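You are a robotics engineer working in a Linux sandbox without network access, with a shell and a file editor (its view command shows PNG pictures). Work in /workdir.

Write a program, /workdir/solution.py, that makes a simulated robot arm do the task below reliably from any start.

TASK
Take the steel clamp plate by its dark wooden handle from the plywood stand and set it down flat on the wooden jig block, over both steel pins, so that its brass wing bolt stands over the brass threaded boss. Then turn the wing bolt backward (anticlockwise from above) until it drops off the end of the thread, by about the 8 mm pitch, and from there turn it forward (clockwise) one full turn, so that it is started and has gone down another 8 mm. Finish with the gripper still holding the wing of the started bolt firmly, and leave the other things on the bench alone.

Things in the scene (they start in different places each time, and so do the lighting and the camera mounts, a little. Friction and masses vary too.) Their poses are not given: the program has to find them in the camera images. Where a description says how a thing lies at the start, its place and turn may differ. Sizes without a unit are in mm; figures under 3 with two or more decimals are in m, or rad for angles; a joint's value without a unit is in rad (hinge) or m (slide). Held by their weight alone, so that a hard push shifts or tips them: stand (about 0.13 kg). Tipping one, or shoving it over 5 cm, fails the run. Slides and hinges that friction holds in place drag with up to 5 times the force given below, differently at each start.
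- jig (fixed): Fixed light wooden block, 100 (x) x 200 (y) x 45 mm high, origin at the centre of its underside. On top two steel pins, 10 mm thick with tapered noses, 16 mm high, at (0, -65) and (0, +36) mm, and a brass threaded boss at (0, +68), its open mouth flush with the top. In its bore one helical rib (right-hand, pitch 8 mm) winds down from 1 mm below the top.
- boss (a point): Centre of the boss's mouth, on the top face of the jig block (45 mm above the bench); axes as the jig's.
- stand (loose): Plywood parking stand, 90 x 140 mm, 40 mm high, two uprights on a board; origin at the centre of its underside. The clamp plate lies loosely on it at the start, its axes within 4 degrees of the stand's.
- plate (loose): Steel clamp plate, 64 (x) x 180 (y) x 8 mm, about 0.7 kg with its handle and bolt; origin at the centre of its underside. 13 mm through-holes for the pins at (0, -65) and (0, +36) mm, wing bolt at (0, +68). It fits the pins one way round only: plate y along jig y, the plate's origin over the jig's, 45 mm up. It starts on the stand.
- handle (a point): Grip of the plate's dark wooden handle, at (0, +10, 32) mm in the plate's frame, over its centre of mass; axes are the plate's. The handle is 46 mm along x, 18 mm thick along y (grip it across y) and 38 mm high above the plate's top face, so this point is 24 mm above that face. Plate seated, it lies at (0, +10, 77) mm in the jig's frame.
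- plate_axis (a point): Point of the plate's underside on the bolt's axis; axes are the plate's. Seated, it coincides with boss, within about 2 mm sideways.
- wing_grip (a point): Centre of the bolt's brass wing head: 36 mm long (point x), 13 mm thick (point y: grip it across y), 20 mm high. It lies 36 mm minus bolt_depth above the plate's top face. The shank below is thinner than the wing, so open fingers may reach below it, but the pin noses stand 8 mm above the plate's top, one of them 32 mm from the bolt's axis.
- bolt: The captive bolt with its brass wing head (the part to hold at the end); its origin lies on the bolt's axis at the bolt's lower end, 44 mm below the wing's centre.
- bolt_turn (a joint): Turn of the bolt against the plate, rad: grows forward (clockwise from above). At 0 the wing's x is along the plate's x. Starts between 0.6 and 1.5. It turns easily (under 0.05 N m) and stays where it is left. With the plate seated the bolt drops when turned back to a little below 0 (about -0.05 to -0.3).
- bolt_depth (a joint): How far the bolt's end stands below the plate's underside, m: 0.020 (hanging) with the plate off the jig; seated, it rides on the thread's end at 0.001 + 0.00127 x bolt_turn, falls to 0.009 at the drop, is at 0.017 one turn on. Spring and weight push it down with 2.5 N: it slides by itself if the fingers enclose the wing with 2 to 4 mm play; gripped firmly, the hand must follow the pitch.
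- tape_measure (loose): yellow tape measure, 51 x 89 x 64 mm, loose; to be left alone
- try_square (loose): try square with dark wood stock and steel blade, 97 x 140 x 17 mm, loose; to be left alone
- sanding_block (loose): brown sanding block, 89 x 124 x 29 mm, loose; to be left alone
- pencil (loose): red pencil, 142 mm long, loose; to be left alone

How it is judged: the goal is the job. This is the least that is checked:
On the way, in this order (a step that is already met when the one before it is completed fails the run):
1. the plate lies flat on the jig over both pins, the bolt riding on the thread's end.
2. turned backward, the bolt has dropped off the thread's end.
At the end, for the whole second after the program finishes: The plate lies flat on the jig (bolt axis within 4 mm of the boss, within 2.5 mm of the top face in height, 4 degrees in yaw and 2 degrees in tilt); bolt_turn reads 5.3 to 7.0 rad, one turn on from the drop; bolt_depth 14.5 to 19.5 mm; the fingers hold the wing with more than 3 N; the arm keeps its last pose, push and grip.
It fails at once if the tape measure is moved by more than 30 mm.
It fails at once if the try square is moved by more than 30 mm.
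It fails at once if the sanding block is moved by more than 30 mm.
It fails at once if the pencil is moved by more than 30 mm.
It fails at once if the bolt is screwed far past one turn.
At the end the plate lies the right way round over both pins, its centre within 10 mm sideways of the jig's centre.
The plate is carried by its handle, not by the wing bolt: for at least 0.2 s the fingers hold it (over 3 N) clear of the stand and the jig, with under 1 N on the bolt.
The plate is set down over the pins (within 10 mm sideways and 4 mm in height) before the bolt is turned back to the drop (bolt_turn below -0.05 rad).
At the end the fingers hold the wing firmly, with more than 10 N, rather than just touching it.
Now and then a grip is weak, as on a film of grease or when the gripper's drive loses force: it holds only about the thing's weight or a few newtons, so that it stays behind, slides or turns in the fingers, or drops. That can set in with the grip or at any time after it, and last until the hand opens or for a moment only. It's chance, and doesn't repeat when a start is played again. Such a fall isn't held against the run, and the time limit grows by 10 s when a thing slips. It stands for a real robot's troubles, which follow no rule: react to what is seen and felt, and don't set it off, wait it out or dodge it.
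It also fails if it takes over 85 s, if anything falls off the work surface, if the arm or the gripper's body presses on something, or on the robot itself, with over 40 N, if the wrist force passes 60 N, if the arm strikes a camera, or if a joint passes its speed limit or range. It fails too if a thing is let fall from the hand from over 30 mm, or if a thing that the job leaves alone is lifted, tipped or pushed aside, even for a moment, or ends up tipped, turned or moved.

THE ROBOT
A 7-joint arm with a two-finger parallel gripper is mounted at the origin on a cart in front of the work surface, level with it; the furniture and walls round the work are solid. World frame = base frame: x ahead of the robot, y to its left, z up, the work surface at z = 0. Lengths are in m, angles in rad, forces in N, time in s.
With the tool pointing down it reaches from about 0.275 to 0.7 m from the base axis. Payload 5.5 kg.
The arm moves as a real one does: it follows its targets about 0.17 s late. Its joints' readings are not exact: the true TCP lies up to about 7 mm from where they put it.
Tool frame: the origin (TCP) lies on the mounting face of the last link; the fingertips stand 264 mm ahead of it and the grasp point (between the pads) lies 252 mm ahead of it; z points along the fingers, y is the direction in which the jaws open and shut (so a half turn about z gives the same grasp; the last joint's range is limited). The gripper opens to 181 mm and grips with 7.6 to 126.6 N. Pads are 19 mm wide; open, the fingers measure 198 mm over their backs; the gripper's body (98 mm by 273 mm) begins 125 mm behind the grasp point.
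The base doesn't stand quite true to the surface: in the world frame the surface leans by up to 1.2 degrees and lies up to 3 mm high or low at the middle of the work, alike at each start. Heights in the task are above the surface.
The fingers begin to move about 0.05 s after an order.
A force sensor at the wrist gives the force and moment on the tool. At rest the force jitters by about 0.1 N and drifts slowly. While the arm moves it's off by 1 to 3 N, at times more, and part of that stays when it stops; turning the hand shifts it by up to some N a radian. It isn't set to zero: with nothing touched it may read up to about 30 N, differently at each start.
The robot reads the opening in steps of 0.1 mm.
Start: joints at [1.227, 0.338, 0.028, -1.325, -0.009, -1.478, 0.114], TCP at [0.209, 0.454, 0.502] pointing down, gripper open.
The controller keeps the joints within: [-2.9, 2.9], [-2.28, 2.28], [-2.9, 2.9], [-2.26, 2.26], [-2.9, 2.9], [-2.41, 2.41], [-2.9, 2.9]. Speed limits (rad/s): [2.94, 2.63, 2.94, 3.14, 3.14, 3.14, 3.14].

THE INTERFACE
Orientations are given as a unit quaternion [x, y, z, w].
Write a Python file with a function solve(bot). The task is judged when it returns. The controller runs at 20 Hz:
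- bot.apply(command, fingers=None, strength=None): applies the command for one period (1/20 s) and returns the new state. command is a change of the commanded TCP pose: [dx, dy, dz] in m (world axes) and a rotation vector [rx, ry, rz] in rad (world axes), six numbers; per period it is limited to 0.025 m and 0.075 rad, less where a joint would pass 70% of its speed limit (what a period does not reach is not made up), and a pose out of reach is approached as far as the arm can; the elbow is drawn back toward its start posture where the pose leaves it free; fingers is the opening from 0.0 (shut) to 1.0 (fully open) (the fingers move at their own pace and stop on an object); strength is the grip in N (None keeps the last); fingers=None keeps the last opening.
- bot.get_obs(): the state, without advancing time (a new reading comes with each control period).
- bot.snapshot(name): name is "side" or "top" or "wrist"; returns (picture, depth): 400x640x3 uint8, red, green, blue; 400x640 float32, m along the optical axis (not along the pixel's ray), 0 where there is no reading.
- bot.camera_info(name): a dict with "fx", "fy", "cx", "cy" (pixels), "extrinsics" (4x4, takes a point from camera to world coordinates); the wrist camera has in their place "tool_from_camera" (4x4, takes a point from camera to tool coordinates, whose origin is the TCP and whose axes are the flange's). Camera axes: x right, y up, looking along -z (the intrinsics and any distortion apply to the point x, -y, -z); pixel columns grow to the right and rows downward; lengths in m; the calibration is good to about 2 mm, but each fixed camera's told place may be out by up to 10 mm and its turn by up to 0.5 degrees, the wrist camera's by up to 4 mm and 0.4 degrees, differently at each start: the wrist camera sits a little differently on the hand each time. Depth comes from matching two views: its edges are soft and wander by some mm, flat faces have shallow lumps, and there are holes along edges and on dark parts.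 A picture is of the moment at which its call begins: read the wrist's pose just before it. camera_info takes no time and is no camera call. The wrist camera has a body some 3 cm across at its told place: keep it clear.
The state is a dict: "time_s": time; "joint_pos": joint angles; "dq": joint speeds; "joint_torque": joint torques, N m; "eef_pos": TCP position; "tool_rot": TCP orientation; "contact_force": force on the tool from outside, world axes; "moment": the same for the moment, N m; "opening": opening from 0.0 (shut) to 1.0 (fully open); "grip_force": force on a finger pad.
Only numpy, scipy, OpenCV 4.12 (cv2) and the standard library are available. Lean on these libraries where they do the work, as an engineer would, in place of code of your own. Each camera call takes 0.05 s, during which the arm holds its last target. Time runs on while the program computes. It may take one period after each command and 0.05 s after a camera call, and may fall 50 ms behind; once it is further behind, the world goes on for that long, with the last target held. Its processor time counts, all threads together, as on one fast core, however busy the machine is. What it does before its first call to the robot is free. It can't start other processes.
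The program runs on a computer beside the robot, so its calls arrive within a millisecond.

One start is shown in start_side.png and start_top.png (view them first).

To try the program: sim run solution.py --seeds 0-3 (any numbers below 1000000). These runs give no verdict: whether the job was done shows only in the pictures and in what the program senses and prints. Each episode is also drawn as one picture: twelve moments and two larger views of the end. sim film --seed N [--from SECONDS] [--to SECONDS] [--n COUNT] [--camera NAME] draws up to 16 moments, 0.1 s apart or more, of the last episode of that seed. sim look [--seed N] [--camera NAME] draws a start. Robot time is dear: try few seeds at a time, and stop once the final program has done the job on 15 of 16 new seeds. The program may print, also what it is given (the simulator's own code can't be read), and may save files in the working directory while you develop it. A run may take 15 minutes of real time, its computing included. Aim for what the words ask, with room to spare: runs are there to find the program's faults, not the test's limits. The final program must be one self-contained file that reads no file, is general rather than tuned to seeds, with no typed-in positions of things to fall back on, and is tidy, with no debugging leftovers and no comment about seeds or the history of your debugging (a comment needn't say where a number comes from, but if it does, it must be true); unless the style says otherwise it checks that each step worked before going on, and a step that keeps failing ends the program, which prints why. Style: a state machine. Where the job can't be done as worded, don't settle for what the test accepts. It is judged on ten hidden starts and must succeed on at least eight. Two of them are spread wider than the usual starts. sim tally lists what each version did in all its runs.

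View /workdir/start_side.png

View /workdir/start_top.png

```bash
cd /workdir; ls -la; sim --help; nproc; python3 -c "import matplotlib; print('mpl')"; python3 --version
```

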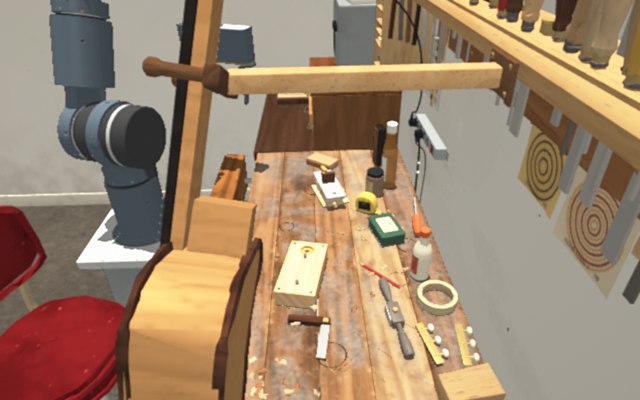

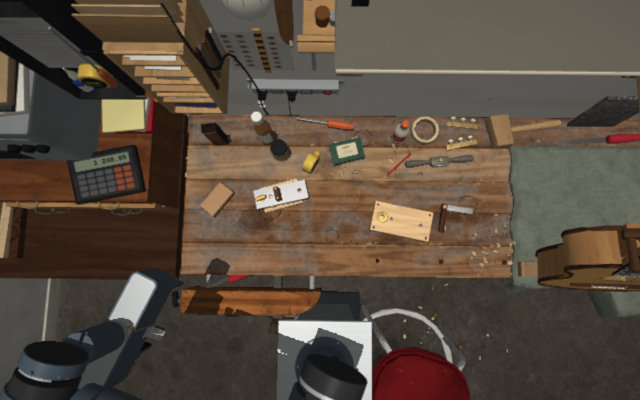

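```text
total 660
drwxr-xr-x  3 agent agent   4096 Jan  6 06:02 .
drwxr-xr-x 23 root  root    4096 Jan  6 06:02 ..
drwxr-xr-x  2 agent agent   4096 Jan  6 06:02 pics
-rw-r--r--  1 agent agent 333581 Jan  1  1970 start_side.png
-rw-r--r--  1 agent agent 325830 Jan  1  1970 start_top.png
usage: sim [-h] {run,look,film,tally} ...

positional arguments:
  {run,look,film,tally}

options:
  -h, --help            show this help message and exit
4
Python 3.13.15
Traceback (most recent call last):
  File "<string>", line 1, in <module>
    import matplotlib; print('mpl')
    ^^^^^^^^^^^^^^^^^
ModuleNotFoundError: No module named 'matplotlib'
```

```bash
cd /workdir; for c in run look film tally; do sim $c --help; done; ls pics; python3 -c "import cv2, scipy, numpy; print(cv2.__version__, scipy.__version__, numpy.__version__)"; sim tally
```

```text
usage: sim run [-h] [--seeds SEEDS] [--film] program

positional arguments:
  program

options:
  -h, --help     show this help message and exit
  --seeds SEEDS
  --film
usage: sim look [-h] [--seed SEED] [--camera CAMERA]

options:
  -h, --help       show this help message and exit
  --seed SEED
  --camera CAMERA
usage: sim film [-h] [--seed SEED] [--from START] [--to STOP] [--n N]
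                [--camera CAMERA]

options:
  -h, --help       show this help message and exit
  --seed SEED
  --from START
  --to STOP
  --n N
  --camera CAMERA
usage: sim tally [-h] [program]

positional arguments:
  program

options:
  -h, --help  show this help message and exit
4.12.0 1.16.1 2.3.5
no runs yet
```

```bash
cd /workdir; for s in 1 2 3 4 5 6; do sim look --seed $s --camera top; done; sim look --seed 1 --camera wrist; sim look --seed 1; ls pics
```

```text
picture: /workdir/pics/look_1.png
picture: /workdir/pics/look_2.png
picture: /workdir/pics/look_3.png
picture: /workdir/pics/look_4.png
picture: /workdir/pics/look_5.png
picture: /workdir/pics/look_6.png
picture: /workdir/pics/look_7.png
picture: /workdir/pics/look_8.png
look_1.png
look_2.png
look_3.png
look_4.png
look_5.png
look_6.png
look_7.png
look_8.png
```

```bash
cd /workdir; python3 -c "
import cv2, numpy as np
im=[cv2.imread(f'pics/look_{i}.png') for i in range(1,9)]
print([i.shape for i in im])
im=[cv2.resize(i,(640,400)) for i in im]
cv2.imwrite('m.png',np.vstack([np.hstack(im[i:i+2]) for i in range(0,8,2)]))"
```

View /workdir/m.png

```text
[(400, 640, 3), (400, 640, 3), (400, 640, 3), (400, 640, 3), (400, 640, 3), (400, 640, 3), (400, 640, 3), (400, 640, 3)]
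```

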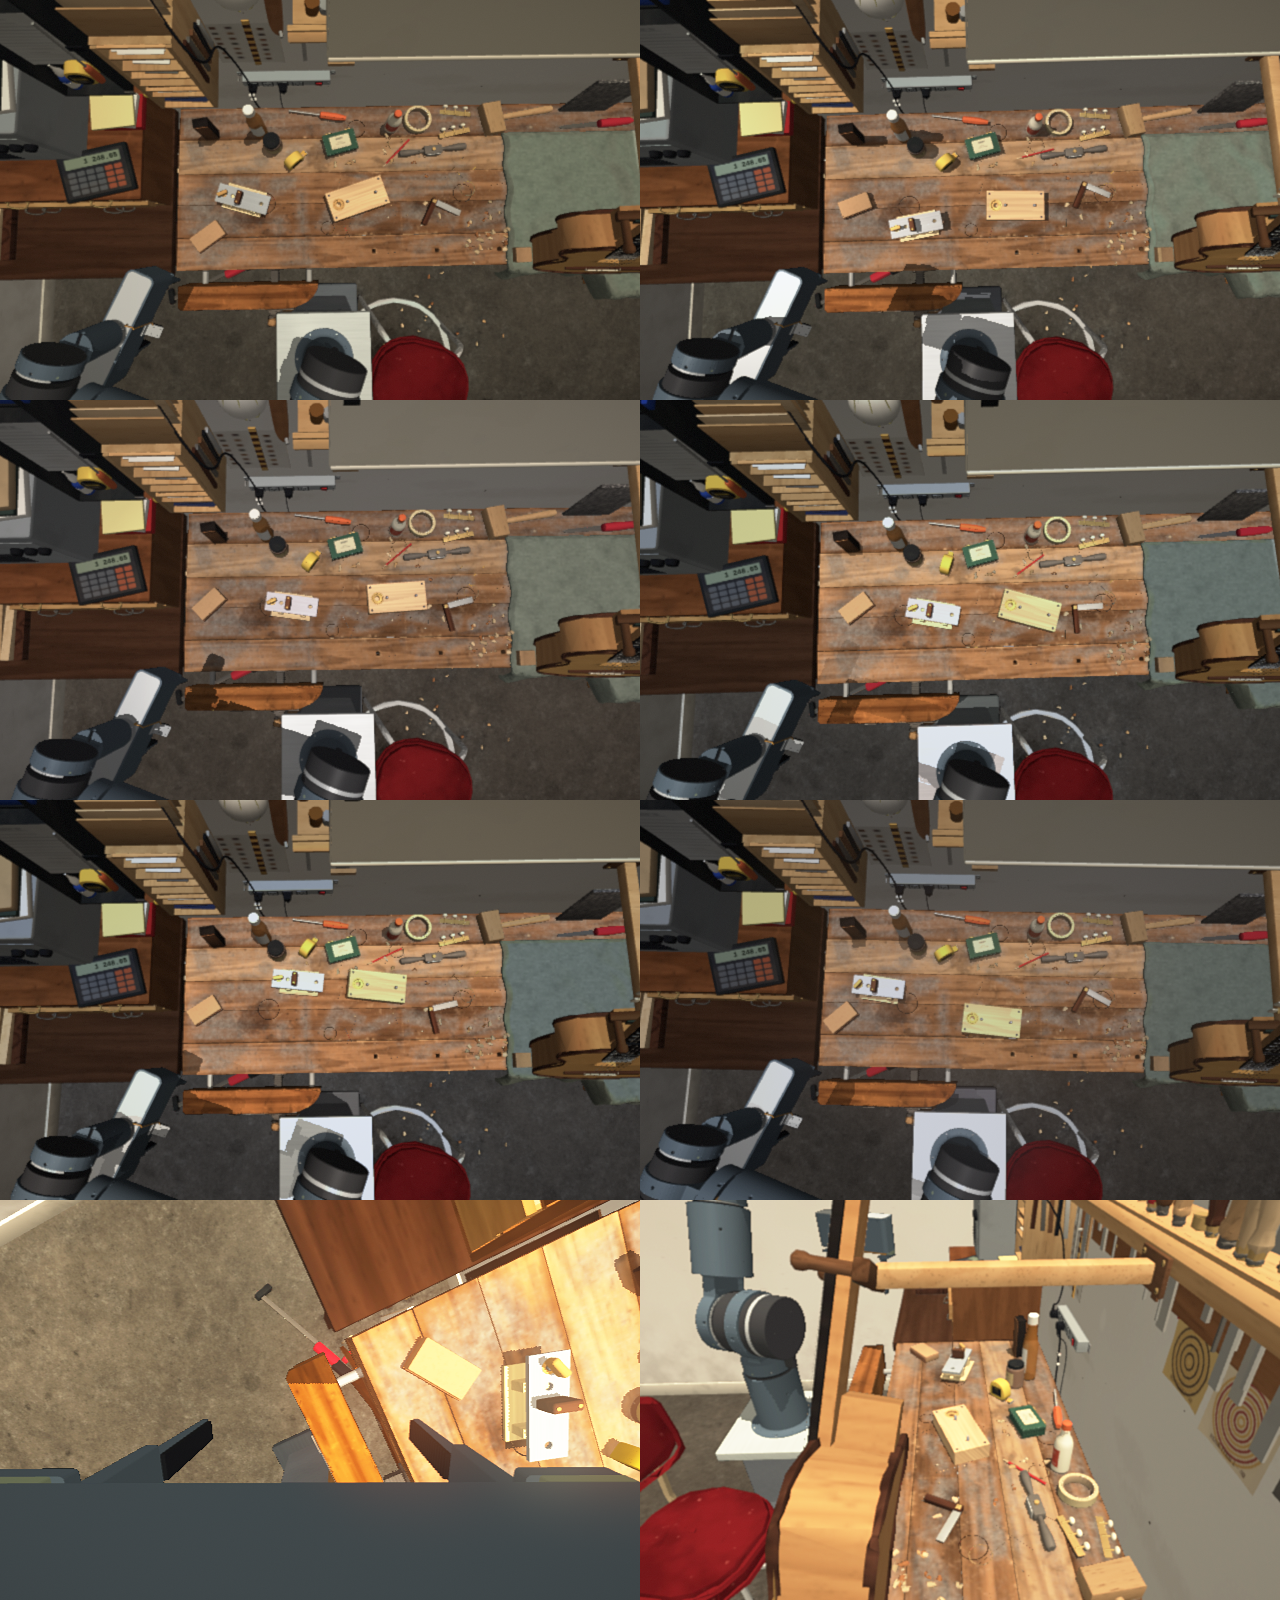

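```bash
cd /workdir; mkdir -p d; cat > p0.py <<'E'
import numpy as np, pickle, time
def solve(bot):
    o=bot.get_obs(); print(o)
    D={'obs':o}
    for n in ('top','side','wrist'):
        D[n]=(bot.snapshot(n),bot.camera_info(n)); print(n,D[n][1])
    pickle.dump(D,open('d/start.pkl','wb'))
E
sim run p0.py --seeds 1
```

```text
seed 1: ran (1.45 s)
  peaks (forces smoothed over 0.04 s; joint_speed as a share of its limit): {'wrist_N': 0.04, 'joint_speed': 0.0}
  printed:
    {'time_s': 0.0, 'joint_pos': array([ 1.22680823,  0.3386647 ,  0.02808613, -1.32554269, -0.00920092,
           -1.4785049 ,  0.1140995 ]), 'dq': array([-4.59927326e-04,  1.50705042e-05,  6.10149925e-04,  3.83485890e-04,
            3.35815822e-04,  5.85762964e-04,  3.04698488e-04]), 'joint_torque': array([-7.50737446e-01, -5.40231933e+01, -3.47440993e+00,  2.58637402e+01,
           -2.43945296e+00,  8.36873532e-02,  1.01310934e-02]), 'eef_pos': array([0.20874842, 0.45431524, 0.50205454]), 'tool_rot': array([ 8.41885362e-01,  5.39656171e-01, -4.37772877e-04,  2.47980100e-04]), 'contact_force': array([  1.91662343, -12.09916511,  -5.50374144]), 'moment': array([-0.12634827,  0.04336629, -0.15576452]), 'grip_force': 0.0, 'opening': 1.0000331785003318}
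    top {'fx': 391.11357436241445, 'fy': 391.11357436241445, 'cx': 326.21211645188026, 'cy': 199.26171462569678, 'extrinsics': array([[-0.01898805,  0.99532902, -0.09465516,  0.40144037],
           [-0.99977435, -0.01800013,  0.01128006,  0.00887346],
           [ 0.00952356,  0.09484799,  0.99544621,  1.37155609],
           [ 0.        ,  0.        ,  0.        ,  1.        ]])}
    side {'fx': 438.62522575733607, 'fy': 438.62522575733607, 'cx': 318.70370044989505, 'cy': 202.6480241695609, 'extrinsics': array([[ 0.99913778,  0.03905463, -0.01408662,  0.52565151],
           [-0.0338809 ,  0.57089524, -0.82032354, -1.11011256],
           [-0.02399545,  0.82009351,  0.5717262 ,  0.8075392 ],
           [ 0.        ,  0.        ,  0.        ,  1.        ]])}
    wrist {'fx': 277.3379907773134, 'fy': 277.3379907773134, 'cx': 322.7935868799201, 'cy': 200.55956146524548, 'tool_from_camera': array([[-4.02483404e-04,  9.75320336e-01,  2.20794205e-01,
             8.09220115e-02],
           [ 9.99999914e-01,  3.69451427e-04,  1.90901205e-04,
             8.20837876e-03],
           [ 1.04617093e-04,  2.20794263e-01, -9.75320400e-01,
             2.06794854e-02],
           [ 0.00000000e+00,  0.00000000e+00,  0.00000000e+00,
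             1.00000000e+00]])}
1 run
```

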